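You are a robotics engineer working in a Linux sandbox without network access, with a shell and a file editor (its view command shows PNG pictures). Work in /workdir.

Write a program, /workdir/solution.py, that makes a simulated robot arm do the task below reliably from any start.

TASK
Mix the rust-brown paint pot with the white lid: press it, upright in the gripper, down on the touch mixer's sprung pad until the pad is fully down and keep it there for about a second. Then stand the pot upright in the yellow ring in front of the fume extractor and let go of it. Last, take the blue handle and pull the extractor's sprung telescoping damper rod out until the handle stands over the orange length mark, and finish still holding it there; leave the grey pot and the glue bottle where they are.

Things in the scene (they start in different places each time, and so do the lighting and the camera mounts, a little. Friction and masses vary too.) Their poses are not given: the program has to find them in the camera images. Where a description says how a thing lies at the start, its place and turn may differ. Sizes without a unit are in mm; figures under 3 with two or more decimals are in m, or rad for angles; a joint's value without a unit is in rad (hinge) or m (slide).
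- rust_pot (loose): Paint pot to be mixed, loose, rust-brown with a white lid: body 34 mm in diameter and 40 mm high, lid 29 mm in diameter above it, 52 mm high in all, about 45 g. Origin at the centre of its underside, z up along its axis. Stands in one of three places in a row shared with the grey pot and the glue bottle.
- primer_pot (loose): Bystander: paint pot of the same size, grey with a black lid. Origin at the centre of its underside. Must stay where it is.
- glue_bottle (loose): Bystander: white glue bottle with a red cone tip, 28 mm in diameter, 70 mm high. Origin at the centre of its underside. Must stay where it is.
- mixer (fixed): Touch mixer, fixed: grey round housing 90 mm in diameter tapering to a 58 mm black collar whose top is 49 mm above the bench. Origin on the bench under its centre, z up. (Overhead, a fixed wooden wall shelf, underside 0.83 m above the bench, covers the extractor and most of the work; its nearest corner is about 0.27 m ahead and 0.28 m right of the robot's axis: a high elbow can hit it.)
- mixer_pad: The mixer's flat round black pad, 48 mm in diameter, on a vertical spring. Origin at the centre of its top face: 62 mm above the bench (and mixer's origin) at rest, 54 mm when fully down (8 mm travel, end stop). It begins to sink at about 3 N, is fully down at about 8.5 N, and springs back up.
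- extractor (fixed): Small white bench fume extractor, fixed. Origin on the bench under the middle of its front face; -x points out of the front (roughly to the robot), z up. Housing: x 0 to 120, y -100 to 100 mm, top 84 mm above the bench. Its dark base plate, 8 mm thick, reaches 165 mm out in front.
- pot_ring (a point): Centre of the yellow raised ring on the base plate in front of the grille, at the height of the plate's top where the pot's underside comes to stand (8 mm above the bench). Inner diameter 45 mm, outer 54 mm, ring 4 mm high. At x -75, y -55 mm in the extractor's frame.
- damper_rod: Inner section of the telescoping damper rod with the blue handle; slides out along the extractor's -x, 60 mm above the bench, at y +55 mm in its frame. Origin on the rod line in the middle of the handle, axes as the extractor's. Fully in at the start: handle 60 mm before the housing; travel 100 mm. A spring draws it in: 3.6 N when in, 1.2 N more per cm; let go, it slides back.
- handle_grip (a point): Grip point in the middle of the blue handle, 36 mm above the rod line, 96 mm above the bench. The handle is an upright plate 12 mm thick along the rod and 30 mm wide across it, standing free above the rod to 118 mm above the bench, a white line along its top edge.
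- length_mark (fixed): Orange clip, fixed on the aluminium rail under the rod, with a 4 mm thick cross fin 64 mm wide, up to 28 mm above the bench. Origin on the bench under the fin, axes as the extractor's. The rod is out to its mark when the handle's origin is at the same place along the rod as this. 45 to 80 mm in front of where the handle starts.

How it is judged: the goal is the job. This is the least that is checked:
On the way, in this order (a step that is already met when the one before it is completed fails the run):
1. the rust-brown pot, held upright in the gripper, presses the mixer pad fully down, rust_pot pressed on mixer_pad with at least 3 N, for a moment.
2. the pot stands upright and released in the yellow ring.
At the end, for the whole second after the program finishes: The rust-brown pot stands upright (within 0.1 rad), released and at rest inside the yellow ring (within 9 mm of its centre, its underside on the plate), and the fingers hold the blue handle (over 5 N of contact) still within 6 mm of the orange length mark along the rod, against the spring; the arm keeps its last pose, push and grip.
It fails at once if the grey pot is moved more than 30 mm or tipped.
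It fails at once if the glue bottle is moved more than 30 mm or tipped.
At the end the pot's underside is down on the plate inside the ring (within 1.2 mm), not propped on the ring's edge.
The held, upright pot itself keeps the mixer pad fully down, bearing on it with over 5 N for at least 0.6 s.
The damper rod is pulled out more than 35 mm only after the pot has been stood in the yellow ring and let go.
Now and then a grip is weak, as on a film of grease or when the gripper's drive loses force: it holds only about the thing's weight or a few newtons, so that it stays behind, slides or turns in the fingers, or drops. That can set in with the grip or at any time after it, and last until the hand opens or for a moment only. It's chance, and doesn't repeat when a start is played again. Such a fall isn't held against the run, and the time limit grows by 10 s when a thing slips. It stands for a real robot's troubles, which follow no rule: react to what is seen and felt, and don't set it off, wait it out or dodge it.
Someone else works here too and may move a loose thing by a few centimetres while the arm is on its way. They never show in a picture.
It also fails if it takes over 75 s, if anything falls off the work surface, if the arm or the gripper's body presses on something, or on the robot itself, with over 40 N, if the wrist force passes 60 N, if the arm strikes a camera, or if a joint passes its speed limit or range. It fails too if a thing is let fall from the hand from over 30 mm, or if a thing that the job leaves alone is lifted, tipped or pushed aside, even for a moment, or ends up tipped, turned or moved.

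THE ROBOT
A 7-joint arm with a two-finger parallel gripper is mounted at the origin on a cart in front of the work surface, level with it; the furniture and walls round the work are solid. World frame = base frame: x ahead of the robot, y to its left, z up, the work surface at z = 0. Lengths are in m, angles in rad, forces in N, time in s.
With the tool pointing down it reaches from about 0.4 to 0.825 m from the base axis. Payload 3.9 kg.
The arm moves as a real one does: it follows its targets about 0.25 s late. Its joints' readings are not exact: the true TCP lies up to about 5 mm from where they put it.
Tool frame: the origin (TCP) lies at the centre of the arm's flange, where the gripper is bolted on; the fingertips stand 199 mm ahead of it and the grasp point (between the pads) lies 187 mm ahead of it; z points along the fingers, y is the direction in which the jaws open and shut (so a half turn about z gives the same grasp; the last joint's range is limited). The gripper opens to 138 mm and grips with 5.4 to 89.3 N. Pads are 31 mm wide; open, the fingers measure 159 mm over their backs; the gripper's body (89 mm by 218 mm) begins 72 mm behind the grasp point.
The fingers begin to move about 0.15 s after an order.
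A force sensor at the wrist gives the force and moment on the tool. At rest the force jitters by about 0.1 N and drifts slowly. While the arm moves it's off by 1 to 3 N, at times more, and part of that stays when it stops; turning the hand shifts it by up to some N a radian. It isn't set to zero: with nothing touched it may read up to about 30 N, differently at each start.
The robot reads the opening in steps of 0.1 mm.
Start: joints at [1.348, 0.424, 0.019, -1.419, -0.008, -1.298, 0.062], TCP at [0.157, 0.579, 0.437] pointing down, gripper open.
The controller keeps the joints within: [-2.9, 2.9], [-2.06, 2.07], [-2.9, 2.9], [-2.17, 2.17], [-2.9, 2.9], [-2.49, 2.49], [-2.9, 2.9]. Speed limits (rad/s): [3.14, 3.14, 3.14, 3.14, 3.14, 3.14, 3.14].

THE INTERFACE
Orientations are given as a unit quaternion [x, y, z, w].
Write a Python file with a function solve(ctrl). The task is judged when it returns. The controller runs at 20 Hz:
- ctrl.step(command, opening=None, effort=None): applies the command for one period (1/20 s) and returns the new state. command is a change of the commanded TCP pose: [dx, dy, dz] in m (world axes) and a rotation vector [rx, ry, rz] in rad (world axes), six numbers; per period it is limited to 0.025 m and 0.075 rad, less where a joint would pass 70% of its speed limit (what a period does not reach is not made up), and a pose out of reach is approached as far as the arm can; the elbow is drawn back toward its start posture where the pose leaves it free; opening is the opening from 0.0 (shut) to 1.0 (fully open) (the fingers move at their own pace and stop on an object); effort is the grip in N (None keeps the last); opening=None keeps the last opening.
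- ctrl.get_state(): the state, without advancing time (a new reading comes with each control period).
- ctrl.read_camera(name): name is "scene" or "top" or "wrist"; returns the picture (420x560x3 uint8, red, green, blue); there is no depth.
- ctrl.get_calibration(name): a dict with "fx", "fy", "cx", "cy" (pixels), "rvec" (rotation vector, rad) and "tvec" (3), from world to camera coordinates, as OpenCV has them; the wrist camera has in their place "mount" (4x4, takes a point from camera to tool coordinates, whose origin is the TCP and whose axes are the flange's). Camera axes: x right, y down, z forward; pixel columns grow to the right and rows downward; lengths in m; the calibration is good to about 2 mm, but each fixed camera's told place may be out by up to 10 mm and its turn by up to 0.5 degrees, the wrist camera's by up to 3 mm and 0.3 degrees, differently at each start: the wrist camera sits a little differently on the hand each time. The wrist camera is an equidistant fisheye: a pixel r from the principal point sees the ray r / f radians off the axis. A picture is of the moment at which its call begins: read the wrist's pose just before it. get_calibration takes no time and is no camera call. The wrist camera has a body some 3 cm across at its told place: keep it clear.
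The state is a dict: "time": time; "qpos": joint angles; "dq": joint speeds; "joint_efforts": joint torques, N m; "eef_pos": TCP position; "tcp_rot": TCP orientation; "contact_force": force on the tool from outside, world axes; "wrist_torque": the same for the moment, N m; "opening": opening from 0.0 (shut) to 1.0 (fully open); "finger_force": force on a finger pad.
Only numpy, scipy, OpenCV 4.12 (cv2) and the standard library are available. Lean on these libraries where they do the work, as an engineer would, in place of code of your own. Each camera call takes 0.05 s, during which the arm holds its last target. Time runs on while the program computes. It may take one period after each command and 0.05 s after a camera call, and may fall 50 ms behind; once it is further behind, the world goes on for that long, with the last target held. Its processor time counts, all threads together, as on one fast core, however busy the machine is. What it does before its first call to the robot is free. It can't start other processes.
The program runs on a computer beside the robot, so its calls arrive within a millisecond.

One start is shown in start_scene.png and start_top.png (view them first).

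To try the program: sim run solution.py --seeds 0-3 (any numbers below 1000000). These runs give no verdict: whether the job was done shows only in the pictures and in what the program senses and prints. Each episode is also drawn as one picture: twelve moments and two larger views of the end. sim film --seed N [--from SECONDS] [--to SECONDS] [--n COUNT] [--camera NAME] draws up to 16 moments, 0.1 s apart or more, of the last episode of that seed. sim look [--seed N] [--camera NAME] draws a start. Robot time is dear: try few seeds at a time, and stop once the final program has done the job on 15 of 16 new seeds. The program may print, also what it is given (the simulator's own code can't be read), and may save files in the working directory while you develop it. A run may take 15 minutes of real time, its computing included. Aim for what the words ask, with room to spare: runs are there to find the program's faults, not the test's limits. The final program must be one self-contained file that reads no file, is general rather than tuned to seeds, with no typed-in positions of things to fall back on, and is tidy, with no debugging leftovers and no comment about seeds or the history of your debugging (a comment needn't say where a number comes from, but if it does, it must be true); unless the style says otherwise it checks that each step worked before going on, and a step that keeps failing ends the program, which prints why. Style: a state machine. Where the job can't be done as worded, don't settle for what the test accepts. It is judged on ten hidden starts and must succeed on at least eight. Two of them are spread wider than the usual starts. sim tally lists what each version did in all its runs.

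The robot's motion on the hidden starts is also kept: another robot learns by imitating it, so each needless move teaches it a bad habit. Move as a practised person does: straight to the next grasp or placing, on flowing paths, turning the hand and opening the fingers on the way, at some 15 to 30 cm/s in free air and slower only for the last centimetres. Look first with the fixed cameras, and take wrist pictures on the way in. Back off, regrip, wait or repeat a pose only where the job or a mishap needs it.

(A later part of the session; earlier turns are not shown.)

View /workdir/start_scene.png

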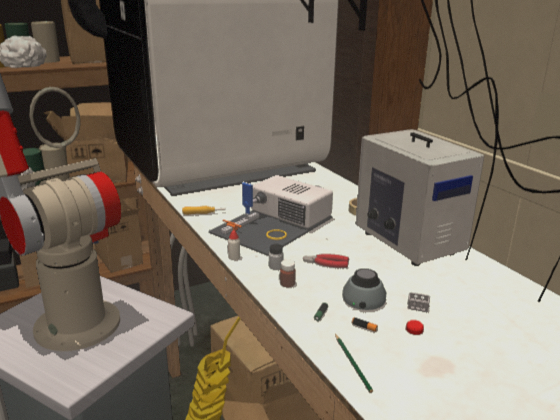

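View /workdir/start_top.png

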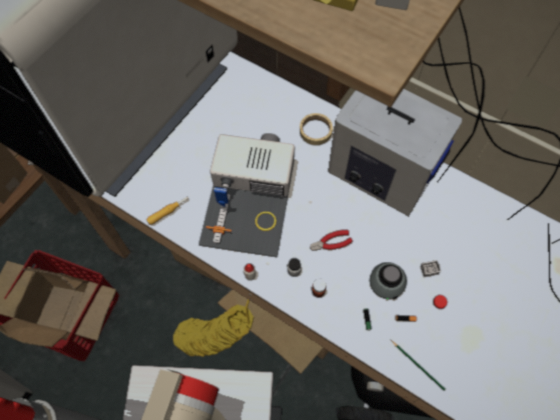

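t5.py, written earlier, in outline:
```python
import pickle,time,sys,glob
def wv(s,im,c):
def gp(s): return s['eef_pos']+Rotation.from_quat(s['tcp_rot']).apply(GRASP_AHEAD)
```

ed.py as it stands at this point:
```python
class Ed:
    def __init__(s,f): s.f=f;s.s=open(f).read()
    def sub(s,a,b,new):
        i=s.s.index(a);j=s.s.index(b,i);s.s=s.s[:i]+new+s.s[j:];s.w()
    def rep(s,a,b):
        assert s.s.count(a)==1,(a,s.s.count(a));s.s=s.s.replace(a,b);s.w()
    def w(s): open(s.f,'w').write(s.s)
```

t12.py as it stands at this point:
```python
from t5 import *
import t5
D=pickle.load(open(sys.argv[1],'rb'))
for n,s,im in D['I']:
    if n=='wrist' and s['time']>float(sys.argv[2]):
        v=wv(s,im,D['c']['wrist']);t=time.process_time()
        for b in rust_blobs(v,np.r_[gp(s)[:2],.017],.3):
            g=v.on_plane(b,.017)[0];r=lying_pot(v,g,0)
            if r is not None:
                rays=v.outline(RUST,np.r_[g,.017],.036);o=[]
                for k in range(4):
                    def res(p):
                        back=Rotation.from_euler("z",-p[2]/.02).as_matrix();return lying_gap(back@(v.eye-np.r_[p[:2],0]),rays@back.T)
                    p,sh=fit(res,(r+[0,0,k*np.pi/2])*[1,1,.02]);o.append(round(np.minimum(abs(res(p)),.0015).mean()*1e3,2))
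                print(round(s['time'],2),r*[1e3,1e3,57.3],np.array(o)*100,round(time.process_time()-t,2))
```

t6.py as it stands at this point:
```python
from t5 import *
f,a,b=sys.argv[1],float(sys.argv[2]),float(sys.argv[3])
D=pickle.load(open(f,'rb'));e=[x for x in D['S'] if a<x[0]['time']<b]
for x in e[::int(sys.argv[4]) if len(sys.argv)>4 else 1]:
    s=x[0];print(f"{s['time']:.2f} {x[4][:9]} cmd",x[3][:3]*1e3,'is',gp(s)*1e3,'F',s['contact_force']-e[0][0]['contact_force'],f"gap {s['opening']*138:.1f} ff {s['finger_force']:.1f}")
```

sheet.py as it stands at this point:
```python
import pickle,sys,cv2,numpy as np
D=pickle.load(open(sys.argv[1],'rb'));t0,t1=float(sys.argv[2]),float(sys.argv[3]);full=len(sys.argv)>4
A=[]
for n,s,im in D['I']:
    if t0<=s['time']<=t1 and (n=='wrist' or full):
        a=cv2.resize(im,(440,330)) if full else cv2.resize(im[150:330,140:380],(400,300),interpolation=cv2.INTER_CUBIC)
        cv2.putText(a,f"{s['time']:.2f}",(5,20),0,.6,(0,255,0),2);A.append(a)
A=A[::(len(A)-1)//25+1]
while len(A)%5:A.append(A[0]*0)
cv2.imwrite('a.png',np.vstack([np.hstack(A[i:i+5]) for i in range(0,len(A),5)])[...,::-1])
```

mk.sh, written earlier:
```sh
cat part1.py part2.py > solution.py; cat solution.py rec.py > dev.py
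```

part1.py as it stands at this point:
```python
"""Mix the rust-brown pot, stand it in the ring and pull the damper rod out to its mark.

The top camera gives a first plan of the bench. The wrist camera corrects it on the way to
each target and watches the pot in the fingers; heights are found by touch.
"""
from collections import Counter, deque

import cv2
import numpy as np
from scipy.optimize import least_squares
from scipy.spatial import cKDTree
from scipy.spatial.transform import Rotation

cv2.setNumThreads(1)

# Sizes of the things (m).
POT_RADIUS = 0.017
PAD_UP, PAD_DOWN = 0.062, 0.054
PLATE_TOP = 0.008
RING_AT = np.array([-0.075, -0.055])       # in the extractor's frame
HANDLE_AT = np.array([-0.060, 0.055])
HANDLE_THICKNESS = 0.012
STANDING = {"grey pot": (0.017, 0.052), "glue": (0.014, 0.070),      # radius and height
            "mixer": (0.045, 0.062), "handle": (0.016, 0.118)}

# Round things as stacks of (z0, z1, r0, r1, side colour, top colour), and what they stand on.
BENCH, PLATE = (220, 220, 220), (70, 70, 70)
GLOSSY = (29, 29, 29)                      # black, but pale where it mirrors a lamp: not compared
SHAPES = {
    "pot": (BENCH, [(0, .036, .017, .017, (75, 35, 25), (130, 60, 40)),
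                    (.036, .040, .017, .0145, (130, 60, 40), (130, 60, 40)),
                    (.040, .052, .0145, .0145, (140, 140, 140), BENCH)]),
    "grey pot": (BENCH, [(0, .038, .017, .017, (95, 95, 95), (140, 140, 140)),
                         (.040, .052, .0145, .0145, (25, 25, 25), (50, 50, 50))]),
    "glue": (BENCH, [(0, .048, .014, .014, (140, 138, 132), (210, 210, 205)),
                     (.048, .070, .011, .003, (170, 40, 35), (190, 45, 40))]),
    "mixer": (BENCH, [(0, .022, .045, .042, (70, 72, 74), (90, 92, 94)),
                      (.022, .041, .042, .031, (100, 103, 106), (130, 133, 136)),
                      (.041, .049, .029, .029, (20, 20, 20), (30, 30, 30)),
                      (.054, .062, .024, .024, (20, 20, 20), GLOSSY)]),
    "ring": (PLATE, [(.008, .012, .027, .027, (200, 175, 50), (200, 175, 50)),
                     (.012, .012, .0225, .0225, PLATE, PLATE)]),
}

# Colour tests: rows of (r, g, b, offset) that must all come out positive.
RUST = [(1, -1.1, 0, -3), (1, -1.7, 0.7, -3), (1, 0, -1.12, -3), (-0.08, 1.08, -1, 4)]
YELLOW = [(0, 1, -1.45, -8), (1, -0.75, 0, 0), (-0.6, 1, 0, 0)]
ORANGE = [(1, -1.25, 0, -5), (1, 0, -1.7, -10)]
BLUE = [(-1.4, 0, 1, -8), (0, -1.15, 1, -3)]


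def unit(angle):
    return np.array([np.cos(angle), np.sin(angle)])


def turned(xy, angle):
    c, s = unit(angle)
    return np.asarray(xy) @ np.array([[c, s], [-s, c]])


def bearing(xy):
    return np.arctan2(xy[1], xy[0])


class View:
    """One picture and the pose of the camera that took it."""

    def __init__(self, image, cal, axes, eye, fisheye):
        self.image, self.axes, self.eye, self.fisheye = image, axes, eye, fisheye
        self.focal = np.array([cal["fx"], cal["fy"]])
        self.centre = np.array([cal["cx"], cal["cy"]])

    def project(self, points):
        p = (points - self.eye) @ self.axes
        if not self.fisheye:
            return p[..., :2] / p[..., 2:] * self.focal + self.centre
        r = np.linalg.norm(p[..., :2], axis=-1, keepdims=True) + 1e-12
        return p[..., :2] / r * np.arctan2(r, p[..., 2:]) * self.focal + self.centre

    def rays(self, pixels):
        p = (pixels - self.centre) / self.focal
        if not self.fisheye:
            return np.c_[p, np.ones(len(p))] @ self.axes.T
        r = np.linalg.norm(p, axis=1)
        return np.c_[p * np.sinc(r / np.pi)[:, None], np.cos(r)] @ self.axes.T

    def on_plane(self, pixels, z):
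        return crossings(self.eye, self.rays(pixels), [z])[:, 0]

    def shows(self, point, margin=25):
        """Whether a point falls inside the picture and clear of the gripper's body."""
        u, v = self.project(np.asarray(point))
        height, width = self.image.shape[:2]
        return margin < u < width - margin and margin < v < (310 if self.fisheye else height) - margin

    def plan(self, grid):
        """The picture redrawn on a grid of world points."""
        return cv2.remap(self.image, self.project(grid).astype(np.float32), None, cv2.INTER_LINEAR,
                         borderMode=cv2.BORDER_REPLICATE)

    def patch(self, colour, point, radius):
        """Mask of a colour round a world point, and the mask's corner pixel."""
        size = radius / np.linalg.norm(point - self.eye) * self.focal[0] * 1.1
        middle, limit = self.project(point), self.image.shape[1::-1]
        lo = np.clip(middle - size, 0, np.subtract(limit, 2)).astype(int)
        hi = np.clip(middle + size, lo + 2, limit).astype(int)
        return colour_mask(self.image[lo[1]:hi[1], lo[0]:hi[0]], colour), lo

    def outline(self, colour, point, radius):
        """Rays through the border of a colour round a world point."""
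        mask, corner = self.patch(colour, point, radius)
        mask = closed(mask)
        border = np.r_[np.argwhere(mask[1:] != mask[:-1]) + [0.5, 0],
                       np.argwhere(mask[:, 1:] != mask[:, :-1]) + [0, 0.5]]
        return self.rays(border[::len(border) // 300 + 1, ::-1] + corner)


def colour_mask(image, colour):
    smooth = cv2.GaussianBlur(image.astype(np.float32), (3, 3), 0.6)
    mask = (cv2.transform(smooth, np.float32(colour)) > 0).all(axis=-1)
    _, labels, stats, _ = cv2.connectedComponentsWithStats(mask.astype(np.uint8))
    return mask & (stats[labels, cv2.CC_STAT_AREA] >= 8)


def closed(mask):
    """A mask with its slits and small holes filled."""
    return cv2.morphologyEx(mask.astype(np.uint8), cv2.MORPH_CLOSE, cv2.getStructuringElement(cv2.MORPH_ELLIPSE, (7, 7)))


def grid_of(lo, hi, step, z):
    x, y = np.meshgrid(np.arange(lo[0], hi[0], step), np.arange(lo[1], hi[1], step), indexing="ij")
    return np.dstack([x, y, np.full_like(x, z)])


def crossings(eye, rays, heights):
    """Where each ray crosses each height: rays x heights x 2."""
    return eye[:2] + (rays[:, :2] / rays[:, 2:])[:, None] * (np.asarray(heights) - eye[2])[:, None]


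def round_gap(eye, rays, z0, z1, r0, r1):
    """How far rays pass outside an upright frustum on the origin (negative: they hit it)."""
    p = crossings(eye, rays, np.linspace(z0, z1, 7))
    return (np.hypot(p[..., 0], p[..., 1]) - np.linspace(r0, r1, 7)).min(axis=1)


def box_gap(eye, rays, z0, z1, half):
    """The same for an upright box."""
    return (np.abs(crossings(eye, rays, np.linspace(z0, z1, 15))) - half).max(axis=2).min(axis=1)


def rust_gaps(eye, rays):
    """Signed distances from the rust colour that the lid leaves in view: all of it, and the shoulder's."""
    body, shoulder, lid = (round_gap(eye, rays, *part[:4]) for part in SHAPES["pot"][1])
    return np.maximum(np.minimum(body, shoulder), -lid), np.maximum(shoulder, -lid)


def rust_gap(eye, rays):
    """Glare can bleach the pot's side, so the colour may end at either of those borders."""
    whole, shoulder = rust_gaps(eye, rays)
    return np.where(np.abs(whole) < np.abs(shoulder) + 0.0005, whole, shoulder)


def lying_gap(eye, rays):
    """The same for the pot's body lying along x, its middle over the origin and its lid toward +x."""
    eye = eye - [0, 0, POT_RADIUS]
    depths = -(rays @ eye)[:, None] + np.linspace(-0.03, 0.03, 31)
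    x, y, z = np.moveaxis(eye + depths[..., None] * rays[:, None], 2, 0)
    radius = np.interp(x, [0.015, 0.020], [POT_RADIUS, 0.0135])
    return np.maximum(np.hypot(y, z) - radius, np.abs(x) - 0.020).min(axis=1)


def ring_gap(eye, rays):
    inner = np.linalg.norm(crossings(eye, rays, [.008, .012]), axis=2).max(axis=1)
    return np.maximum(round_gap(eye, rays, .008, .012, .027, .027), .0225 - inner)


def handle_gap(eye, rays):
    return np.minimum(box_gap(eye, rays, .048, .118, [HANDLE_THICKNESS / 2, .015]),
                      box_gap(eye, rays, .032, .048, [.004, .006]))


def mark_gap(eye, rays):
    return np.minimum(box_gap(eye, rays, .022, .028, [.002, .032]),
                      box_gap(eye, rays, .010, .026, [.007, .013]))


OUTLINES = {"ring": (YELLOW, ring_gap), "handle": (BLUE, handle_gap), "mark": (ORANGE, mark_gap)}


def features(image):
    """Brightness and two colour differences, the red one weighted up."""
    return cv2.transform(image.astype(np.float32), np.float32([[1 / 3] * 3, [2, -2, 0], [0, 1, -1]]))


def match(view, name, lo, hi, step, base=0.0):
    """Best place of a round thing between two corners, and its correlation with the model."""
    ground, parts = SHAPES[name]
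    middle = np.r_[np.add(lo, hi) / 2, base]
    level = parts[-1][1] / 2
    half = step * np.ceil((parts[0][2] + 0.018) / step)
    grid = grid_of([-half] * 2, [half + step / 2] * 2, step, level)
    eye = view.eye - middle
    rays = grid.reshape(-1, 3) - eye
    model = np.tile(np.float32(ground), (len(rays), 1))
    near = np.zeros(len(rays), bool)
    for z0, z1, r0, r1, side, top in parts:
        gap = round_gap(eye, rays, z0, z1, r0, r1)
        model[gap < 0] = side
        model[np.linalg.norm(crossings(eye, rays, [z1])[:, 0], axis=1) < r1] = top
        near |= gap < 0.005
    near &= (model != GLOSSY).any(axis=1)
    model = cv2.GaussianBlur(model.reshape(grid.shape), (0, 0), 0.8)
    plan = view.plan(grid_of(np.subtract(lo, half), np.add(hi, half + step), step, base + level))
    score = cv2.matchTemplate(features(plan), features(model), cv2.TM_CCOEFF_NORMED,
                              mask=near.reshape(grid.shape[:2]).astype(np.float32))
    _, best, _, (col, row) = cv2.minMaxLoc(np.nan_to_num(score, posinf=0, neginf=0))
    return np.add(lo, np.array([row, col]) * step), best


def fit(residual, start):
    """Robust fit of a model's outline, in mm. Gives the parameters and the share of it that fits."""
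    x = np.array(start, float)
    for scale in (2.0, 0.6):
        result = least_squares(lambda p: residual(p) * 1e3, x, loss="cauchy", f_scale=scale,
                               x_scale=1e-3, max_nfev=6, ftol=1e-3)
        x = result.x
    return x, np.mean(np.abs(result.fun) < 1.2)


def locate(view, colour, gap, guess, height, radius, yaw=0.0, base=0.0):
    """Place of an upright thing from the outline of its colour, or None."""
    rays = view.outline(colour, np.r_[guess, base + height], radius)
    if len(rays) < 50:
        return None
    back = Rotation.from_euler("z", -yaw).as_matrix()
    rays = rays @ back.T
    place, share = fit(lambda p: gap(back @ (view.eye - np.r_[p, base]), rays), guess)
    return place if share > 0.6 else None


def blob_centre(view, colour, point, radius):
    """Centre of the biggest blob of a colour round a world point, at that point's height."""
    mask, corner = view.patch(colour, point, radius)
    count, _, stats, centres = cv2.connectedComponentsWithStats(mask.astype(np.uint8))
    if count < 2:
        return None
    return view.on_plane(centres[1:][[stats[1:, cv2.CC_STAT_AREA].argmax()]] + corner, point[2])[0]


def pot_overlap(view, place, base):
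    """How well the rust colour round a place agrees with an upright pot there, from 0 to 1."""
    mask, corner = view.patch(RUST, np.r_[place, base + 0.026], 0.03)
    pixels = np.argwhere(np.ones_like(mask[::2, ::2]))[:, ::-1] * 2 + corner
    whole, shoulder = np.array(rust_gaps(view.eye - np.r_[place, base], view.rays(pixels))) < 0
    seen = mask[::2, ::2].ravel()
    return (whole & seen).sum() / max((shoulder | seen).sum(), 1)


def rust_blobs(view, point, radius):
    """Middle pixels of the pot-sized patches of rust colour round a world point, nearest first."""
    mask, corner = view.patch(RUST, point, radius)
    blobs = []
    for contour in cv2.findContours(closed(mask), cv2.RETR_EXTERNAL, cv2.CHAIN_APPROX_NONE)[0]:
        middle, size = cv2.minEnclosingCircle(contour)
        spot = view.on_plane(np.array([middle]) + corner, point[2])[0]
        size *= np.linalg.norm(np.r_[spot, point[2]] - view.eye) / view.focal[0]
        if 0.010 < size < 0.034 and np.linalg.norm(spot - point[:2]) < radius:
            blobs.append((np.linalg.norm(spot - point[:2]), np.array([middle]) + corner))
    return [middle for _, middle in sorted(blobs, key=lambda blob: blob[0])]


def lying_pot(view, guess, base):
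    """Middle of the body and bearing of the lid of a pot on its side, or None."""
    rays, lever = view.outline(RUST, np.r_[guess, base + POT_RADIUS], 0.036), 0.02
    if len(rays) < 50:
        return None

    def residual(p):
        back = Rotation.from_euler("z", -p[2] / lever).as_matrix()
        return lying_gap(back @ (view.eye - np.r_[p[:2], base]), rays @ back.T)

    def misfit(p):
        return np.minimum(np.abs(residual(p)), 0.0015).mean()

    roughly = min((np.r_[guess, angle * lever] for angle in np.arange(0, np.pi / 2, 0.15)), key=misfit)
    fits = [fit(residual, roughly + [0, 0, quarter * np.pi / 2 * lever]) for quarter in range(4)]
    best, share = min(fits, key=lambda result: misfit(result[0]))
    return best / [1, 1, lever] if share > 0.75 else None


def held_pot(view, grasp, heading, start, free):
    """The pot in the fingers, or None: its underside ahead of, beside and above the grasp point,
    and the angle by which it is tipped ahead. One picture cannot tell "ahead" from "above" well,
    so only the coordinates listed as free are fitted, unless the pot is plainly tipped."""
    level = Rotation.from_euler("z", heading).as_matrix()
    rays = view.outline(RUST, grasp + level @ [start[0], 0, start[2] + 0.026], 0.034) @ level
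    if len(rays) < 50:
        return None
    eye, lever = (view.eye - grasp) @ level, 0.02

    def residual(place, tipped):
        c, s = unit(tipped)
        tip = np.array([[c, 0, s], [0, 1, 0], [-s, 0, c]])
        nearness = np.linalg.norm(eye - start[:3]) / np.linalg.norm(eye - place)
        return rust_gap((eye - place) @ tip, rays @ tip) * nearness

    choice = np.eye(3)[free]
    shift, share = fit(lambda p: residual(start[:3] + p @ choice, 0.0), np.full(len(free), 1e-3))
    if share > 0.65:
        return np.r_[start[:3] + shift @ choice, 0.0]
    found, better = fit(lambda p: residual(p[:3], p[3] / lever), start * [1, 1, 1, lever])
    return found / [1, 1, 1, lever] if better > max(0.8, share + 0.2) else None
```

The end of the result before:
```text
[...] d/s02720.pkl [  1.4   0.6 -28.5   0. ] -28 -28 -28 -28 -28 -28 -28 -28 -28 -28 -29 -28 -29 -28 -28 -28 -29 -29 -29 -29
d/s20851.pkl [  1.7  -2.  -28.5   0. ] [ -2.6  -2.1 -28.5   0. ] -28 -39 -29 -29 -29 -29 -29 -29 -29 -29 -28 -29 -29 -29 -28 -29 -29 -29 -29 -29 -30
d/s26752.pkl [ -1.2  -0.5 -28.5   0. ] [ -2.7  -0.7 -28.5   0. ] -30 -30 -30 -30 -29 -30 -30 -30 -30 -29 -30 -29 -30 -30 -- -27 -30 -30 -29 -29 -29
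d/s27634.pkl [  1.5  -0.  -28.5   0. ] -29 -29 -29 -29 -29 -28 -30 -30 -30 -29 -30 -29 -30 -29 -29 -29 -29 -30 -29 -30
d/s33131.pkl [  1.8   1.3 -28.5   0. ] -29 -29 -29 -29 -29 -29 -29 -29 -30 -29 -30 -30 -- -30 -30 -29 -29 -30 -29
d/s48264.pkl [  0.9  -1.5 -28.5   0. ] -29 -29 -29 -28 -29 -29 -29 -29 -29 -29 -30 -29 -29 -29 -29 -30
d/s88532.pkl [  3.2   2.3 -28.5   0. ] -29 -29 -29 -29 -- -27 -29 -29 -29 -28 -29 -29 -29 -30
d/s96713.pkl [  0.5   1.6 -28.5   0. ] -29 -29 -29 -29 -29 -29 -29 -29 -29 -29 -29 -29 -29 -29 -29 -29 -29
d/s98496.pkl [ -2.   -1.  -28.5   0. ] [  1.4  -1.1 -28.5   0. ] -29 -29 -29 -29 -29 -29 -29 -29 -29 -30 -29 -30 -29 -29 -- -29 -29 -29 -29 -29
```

```bash
cd /workdir; cat > t13.py <<'E'
from t5 import *
A=[]
for f in sys.argv[1:]:
  D=pickle.load(open(f,'rb'));t0=span(D,'find_pot')[0]
  for n,s,im in D['I']:
    if n=='wrist' and t0<s['time']<t0+3:
        v=wv(s,im,D['c']['wrist'])
        for b in rust_blobs(v,np.r_[gp(s)[:2],.017],.3):
            g=v.on_plane(b,.017)[0];r=lying_pot(v,g,0)
            if r is not None:
                G=grid_of([-.045,-.03],[.045,.03],.0002,.02);G[...,:2]=turned(G[...,:2],r[2])+r[:2];A.append(v.plan(G))
                a=np.linspace(-1.35,1.35,11)
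                for e in(1,-1):
                    P=np.array([[[*(turned([e*x,.0145*np.sin(q)],r[2])+r[:2]),.017+.0145*np.cos(q)] for q in a] for x in(.024,.026,.028)])
                    print(f,round(s['time'],2),r*[1e3,1e3,57.3],e,v.plan(P).mean((0,2)).round())
cv2.imwrite('a.png',np.hstack(A[:7])[...,::-1])
E
python3 t13.py d/lying1.pkl
```

View /workdir/a.png

```text
d/lying1.pkl 13.28 [ 534.8 -145.8  140.4] 1 [ 97. 119. 153. 175. 180. 180. 180. 179. 172. 144. 138.]
d/lying1.pkl 13.28 [ 534.8 -145.8  140.4] -1 [180. 181. 181. 182. 183. 182. 182. 182. 182. 181. 181.]
d/lying1.pkl 14.38 [ 535.2 -145.6  -39.4] 1 [198. 197. 197. 198. 197. 197. 198. 197. 197. 197. 197.]
d/lying1.pkl 14.38 [ 535.2 -145.6  -39.4] -1 [181. 179. 181. 197. 198. 197. 198. 193. 171. 136.  96.]
```

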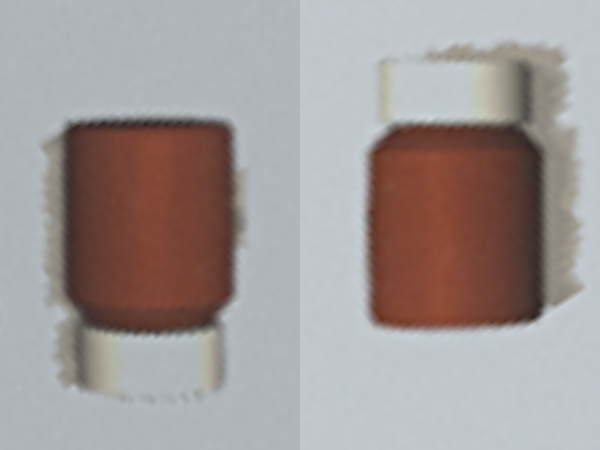

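```bash
cd /workdir; python3 - <<'E'
from ed import Ed
e=Ed('part1.py')
e.rep("[0.015, 0.020], [POT_RADIUS, 0.0135]","[0.0145, 0.020], [POT_RADIUS, 0.013]")
e.sub("    roughly = min(","def held_pot",'''    def lid_shading(p):
        """A white lid is brighter along its top than on its flanks."""
        round_it = np.array([-1.3, -1.1, -0.2, 0.2, 1.1, 1.3])
        across = turned(np.c_[np.full(6, 0.026), 0.0145 * np.sin(round_it)], p[2] / lever)
        light = view.plan(np.c_[p[:2] + across, base + POT_RADIUS + 0.0145 * np.cos(round_it)][None]).mean(axis=2)
        return light[0] @ [-1, -1, 2, 2, -1, -1]

    roughly = min((np.r_[guess, angle * lever] for angle in np.arange(0, np.pi / 2, 0.15)), key=misfit)
    fits = [fit(residual, roughly + [0, 0, quarter * np.pi / 2 * lever]) for quarter in range(4)]
    axis = np.argmin([misfit(p) for p, _ in fits]) % 2
    best, share = max(fits[axis::2], key=lambda result: lid_shading(result[0]))
    return best / [1, 1, lever] if share > 0.7 else None


''')
E
sh mk.sh; OMP_NUM_THREADS=1 python3 t12.py d/lying1.pkl 11.4
cat > mkf.sh <<'E'
cat dev.py fault.py > f_$1.py; echo "SPEC=$2" >> f_$1.py
E
sh mkf.sh b "('carry_to_ring',1.2,.25,'drop')"; F='drawn\|survey\|printed'; sim run f_b.py --seeds 15-17 | grep -v "$F"
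```

```text
11.78 [ 535.4 -144.8  140.4] [75. 88. 86. 95.] 0.12
12.22 [ 534.8 -146.2  140.6] [ 39.  89.  58. 121.] 0.1
13.28 [ 534.7 -145.7  140.4] [43. 87. 62. 96.] 0.09
14.38 [ 535.  -145.4  140.8] [ 50.  96.  54. 126.] 0.13
seed 15: ran (40.55 s, 0.3 s of it while the program computed)
  peaks (forces smoothed over 0.04 s; joint_speed as a share of its limit): {'wrist_N': 25.89, 'joint_speed': 0.46}
      0.3 s  reach_pot
              h -1.35 room [69.7] head [77.] lat 7.6 q4 -2.04 ['pot', 'grey pot', 'glue', 'ring']
      4.7 s  grasp_pot
              [  4.4   0.  -28.7   0. ] sole 28.7
      5.3 s  carry_to_mixer
              held [  4.4   0.  -28.7   0. ] head 77 False
      5.4 s  check_grip
      5.6 s  put_back
      6.5 s  let_go
      6.8 s  find_pot
      6.8 s  reach_pot
              h -1.35 room [68.6] head [75.9] lat 5.7 q4 -2.06 ['pot', 'grey pot', 'glue', 'ring']
      7.2 s  grasp_pot
              [ -0.8   0.  -27.9   0. ] sole 27.9
      7.9 s  carry_to_mixer
              held [ -0.8   0.1 -27.9   0. ] head 46 True
     10.2 s  press
              sole 27.7 F [ 0.5  3.1  4.7  6.1  6.8 13.  17.6 19.7 22.  24.2 24.8 21.8 20.3 21.  20.2]
     12.5 s  carry_to_ring
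              held [ -0.8   0.1 -29.    0. ] head 43 True
     14.3 s  check_grip
     14.5 s  let_go
     14.9 s  find_pot
     15.2 s  stand_up
              [ 535.  -144.6 2362.4] [  445.4   -58.     33.2  -529.5 -1150. ] q [-0.4  1.1  0.2 -1.3  0.2 -1.9  0.3] is [446.3 -56.9  32.7]
     22.7 s  find_pot
     25.8 s  reach_pot
              h -1.28 room [68.9] head [76.] lat 1.8 q4 -2.15 ['pot', 'grey pot', 'glue', 'ring', 'mixer']
     27.6 s  grasp_pot
              [ -0.    0.  -28.5   0. ] sole 28.5
     28.2 s  carry_to_ring
              held [ -0.   0. -29.   0.] head 76 True
     28.7 s  check_grip
     28.9 s  put_back
     30.2 s  let_go
     30.6 s  find_pot
     30.6 s  reach_pot
              h -1.28 room [68.2] head [75.3] lat 0.8 q4 -2.14 ['pot', 'grey pot', 'glue', 'ring', 'mixer']
     30.8 s  grasp_pot
              [  0.6   0.  -28.2   0. ] sole 28.2
     31.2 s  carry_to_ring
              held [  0.6   0.  -28.8   0. ] head 43 True
     33.4 s  set_down
              dz -3.6 off [1.1 3.3]
     34.9 s  reach_handle
              ['pot', 'grey pot', 'glue', 'ring', 'mixer', 'mark', 'handle'] yaw -0.163 pull [-60.   2.]
     36.7 s  grip_handle
     37.2 s  pull
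              err [0.4 1.3] F [12.1  0.9  2.3] yld [0.3 1.8 3.2] ff 30
    LOG d/s88532.pkl
seed 16: stopped at 18.42 s: the arm or the gripper's body pressed on something with over 40 N (gripper body/arm wrist3 on sonic_bath_c6) (18.42 s, 0.35 s of it while the program computed)
  peaks (forces smoothed over 0.04 s; joint_speed as a share of its limit): {'wrist_N': 41.88, 'joint_speed': 0.39}; upsets: ['rust_pot was moved 20 mm at 3.7 s']
      0.2 s  reach_pot
              h -0.76 room [19.4] head [65.5] lat 6.5 q4 -1.88 ['pot', 'grey pot', 'glue', 'ring', 'mixer']
      5.4 s  grasp_pot
              [  0.8  -0.  -26.7   0. ] sole 26.7
      6.1 s  carry_to_mixer
              held [  0.8   0.1 -26.1   0. ] head 32 True
      7.6 s  press
              sole 26.7 F [ 2.3  2.9  4.3  6.1  7.1 13.3 18.  20.7 23.7 26.4 23.4 21.1 20.6 20.5 20.1]
      9.8 s  carry_to_ring
              held [  0.6   0.2 -28.2   0. ] head 32 True
     11.6 s  check_grip
     11.8 s  let_go
     12.2 s  find_pot
     12.8 s  stand_up
    LOG d/s46561.pkl
seed 17: ran (35.58 s, 0.43 s of it while the program computed)
  peaks (forces smoothed over 0.04 s; joint_speed as a share of its limit): {'wrist_N': 33.98, 'joint_speed': 0.56}
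      0.2 s  reach_pot
              h -1.44 room [19.6] head [66.6] lat 4.9 q4 -2.03 ['pot', 'grey pot', 'ring', 'glue']
      4.8 s  grasp_pot
              [  2.7   0.  -28.7   0. ] sole 28.7
      5.4 s  carry_to_mixer
              held [  2.7   0.  -28.6   0. ] head 68 True
      7.7 s  press
              sole 28.8 F [ 1.5  3.9  5.3  6.6  8.1 17.2 20.3 21.6 22.7 24.2 24.5 21.3 19.8 19.6 19.2]
      9.9 s  carry_to_ring
              held [  2.8   0.  -28.3   0. ] head 66 True
     11.7 s  check_grip
     11.9 s  let_go
     12.3 s  find_pot
     12.7 s  stand_up
              [ 487.5 -197.8 2893.1] [  445.4   -84.6    33.2  -187.7 -1150. ] q [-0.2  1.1  0.1 -1.2 -0.  -2.   0.1] is [446.  -84.2  32.8]
     20.7 s  find_pot
     23.5 s  reach_pot
              h -1.24 room [19.5] head [57.5] lat 2.4 q4 -2.14 ['pot', 'grey pot', 'ring', 'glue', 'mixer']
     25.5 s  grasp_pot
              [  0.2  -0.  -28.5   0. ] sole 28.5
     26.1 s  carry_to_ring
              held [  0.2  -0.  -29.1   0. ] head 43 True
     28.2 s  set_down
              dz -2.6 off [ 0.3 -1.7]
     29.7 s  reach_handle
              ['pot', 'grey pot', 'ring', 'glue', 'mixer', 'mark'] yaw -0.128 pull [-88.5 -10.6]
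     31.4 s  grip_handle
     32.0 s  pull
              err [-0.6 -4.2] F [12.7 -3.1 -2. ] yld [-0.1 -0.8  1.4] ff 30
    LOG d/s40310.pkl
3 run
```

```bash
cd /workdir; sim film --seed 16 --from 12 --to 18.4 --n 8 --camera scene; python3 t6.py d/s46561.pkl 12.6 18.5 8;  python3 t6.py d/s88532.pkl 5.1 5.7; python3 t6.py d/s88532.pkl 28.1 30.3 2; python3 sheet.py d/s40310.pkl 27 40
```

View /workdir/a.png

```text
picture: /workdir/pics/part_0_16.png
12.64 find_pot cmd [ 622.7 -111.5  109.3] is [ 625.3 -115.1  107. ] F [0. 0. 0.] gap 58.0 ff 0.0
13.15 stand_up cmd [ 619.7 -113.3  138.8] is [ 623.5 -113.3  115. ] F [ 1.2 -0.8 -0.3] gap 63.7 ff 0.0
13.55 stand_up cmd [ 566.4 -145.6  150. ] is [ 603.4 -125.1  148.4] F [ 2.5 -0.5  0.6] gap 64.0 ff 0.0
13.95 stand_up cmd [ 498.7 -186.5  148.1] is [ 535.  -165.4  153. ] F [ 0.1 -1.2 -0.1] gap 64.0 ff 0.0
14.35 stand_up cmd [ 485.2 -194.7   90.4] is [ 487.7 -196.3  131.5] F [-1.3  0.4  1.7] gap 64.0 ff 0.0
14.75 stand_up cmd [ 485.2 -194.7   56.9] is [ 485.8 -194.9   82. ] F [ 0.5 -0.1  0.1] gap 64.0 ff 0.0
15.15 stand_up cmd [ 485.2 -194.7   29.1] is [ 486.  -191.2   44.3] F [-0.4 -0.8  0.8] gap 64.0 ff 0.0
15.55 stand_up cmd [ 485.2 -194.7   24. ] is [ 485.1 -193.3   25.9] F [ 0.2 -0.8  0.7] gap 64.0 ff 0.0
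15.95 stand_up cmd [ 485.2 -194.7   24. ] is [ 484.7 -194.1   24.2] F [ 0.2 -0.2  2.5] gap 33.5 ff 39.9
16.35 stand_up cmd [ 485.2 -194.7   66. ] is [ 478.6 -193.4   28.1] F [-1.2 -0.4 -1.9] gap 33.5 ff 39.9
16.75 stand_up cmd [ 485.3 -194.9  145.5] is [ 484.5 -195.9  103.2] F [ 0.6 -1.3  0.6] gap 33.5 ff 39.9
17.15 stand_up cmd [ 486.5 -196.5  150. ] is [ 486.2 -194.5  147.5] F [0.2 0.3 0.3] gap 33.5 ff 39.9
17.55 stand_up cmd [ 487.8 -198.4  150. ] is [ 490.  -197.   148.9] F [ 0.4 -0.2  0.5] gap 33.5 ff 39.9
17.95 stand_up cmd [ 489.2 -200.4  150. ] is [ 489.8 -200.1  147.4] F [ 0.9 -0.3  1.2] gap 33.5 ff 39.9
18.35 stand_up cmd [ 490.3 -201.9  139.3] is [ 482.4 -197.   151. ] F [-25.8  15.4  10.7] gap 33.5 ff 39.9
5.12 grasp_pot cmd [445.4 -58.2  28. ] is [445.8 -55.1  28.8] F [0. 0. 0.] gap 41.1 ff 0.6
5.17 grasp_pot cmd [445.4 -58.2  28. ] is [445.7 -55.2  28.7] F [-0.2  0.2  0.6] gap 33.5 ff 40.0
5.22 grasp_pot cmd [445.4 -58.2  28. ] is [445.9 -55.4  28.7] F [-0.4  0.3  1.7] gap 33.5 ff 40.0
5.28 grasp_pot cmd [445.4 -58.2  28. ] is [446.  -55.5  28.7] F [-0.6  0.2  2.3] gap 33.5 ff 40.0
5.38 carry_to_ cmd [445.4 -58.2  29.5] is [446.  -55.6  28.6] F [-0.1 -0.   0.6] gap 33.6 ff 22.4
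5.42 carry_to_ cmd [445.4 -58.2  32.5] is [445.9 -55.6  28.4] F [-0.1  0.1 -0.2] gap 33.9 ff 4.0
5.47 check_gri cmd [445.4 -58.2  32.5] is [445.7 -55.9  28.4] F [-0.9 -0.1 -0.2] gap 34.1 ff 1.2
5.58 check_gri cmd [445.4 -58.2  32.5] is [445.2 -55.8  28.4] F [-0.4  0.7 -0.8] gap 34.1 ff 1.0
5.67 put_back cmd [445.1 -56.7  32.5] is [443.9 -55.7  28.3] F [-0.1  0.2 -0.9] gap 34.1 ff 1.0
28.15 grasp_pot cmd [442.3 -55.8  28. ] is [440.7 -56.4  28.5] F [0. 0. 0.] gap 33.5 ff 40.0
28.30 carry_to_ cmd [442.3 -55.8  32.5] is [440.7 -56.4  28.5] F [-0.2  0.   2.7] gap 33.5 ff 40.0
28.40 carry_to_ cmd [442.3 -55.8  43. ] is [440.7 -56.4  28.5] F [ 0.3 -0.5  1.6] gap 33.5 ff 40.0
28.55 carry_to_ cmd [444.2 -55.6  71.5] is [435.1 -57.4  32.1] F [-1.6 -0.2 -5.6] gap 33.5 ff 40.0
28.65 carry_to_ cmd [444.6 -55.5  94. ] is [437.4 -58.3  45.1] F [-1.2  0.7 -5.3] gap 33.9 ff 4.5
28.85 check_gri cmd [444.6 -55.5  94. ] is [443.  -59.   77.3] F [-0.6  0.3 -4.3] gap 33.4 ff 40.0
29.00 put_back cmd [444.4 -55.6  89.5] is [443.3 -58.4  87.8] F [-0.3 -0.5 -5.6] gap 33.4 ff 40.0
29.10 put_back cmd [444.  -55.6  79. ] is [443.6 -57.6  89.7] F [-0.7 -0.7 -4.5] gap 33.4 ff 40.0
29.25 put_back cmd [443.1 -55.7  55.9] is [448.6 -55.3  88.2] F [-0.7 -0.9 -3.8] gap 33.4 ff 40.0
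29.35 put_back cmd [442.8 -55.7  47.5] is [453.4 -52.4  78. ] F [-0.5  0.  -5.8] gap 33.4 ff 40.0
29.50 put_back cmd [442.5 -55.7  41.5] is [450.8 -50.1  60.7] F [ 0.4 -1.5 -4.3] gap 33.4 ff 40.0
29.60 put_back cmd [442.4 -55.8  37.5] is [446.8 -50.8  52.2] F [-0.7 -0.1 -5.3] gap 33.4 ff 40.0
29.75 put_back cmd [442.5 -55.7  36.5] is [443.2 -53.3  43.3] F [-0.2 -0.7 -5.2] gap 33.4 ff 40.0
29.85 put_back cmd [442.5 -55.7  34.5] is [442.1 -54.6  40.1] F [-0.2 -0.4 -5. ] gap 33.4 ff 40.0
29.95 put_back cmd [442.5 -55.7  32.5] is [441.6 -55.6  37.8] F [-0.8 -0.  -5. ] gap 33.4 ff 40.0
30.05 put_back cmd [442.5 -55.7  30.5] is [441.4 -56.1  35.6] F [-0.2 -0.2 -4.8] gap 33.4 ff 40.0
30.15 put_back cmd [442.5 -55.7  28.5] is [441.3 -56.4  33.5] F [-0.1 -0.1 -4.8] gap 33.4 ff 40.0
30.25 put_back cmd [442.5 -55.7  26.5] is [441.8 -56.5  32. ] F [-0.4 -0.6  3.2] gap 33.4 ff 40.0
```

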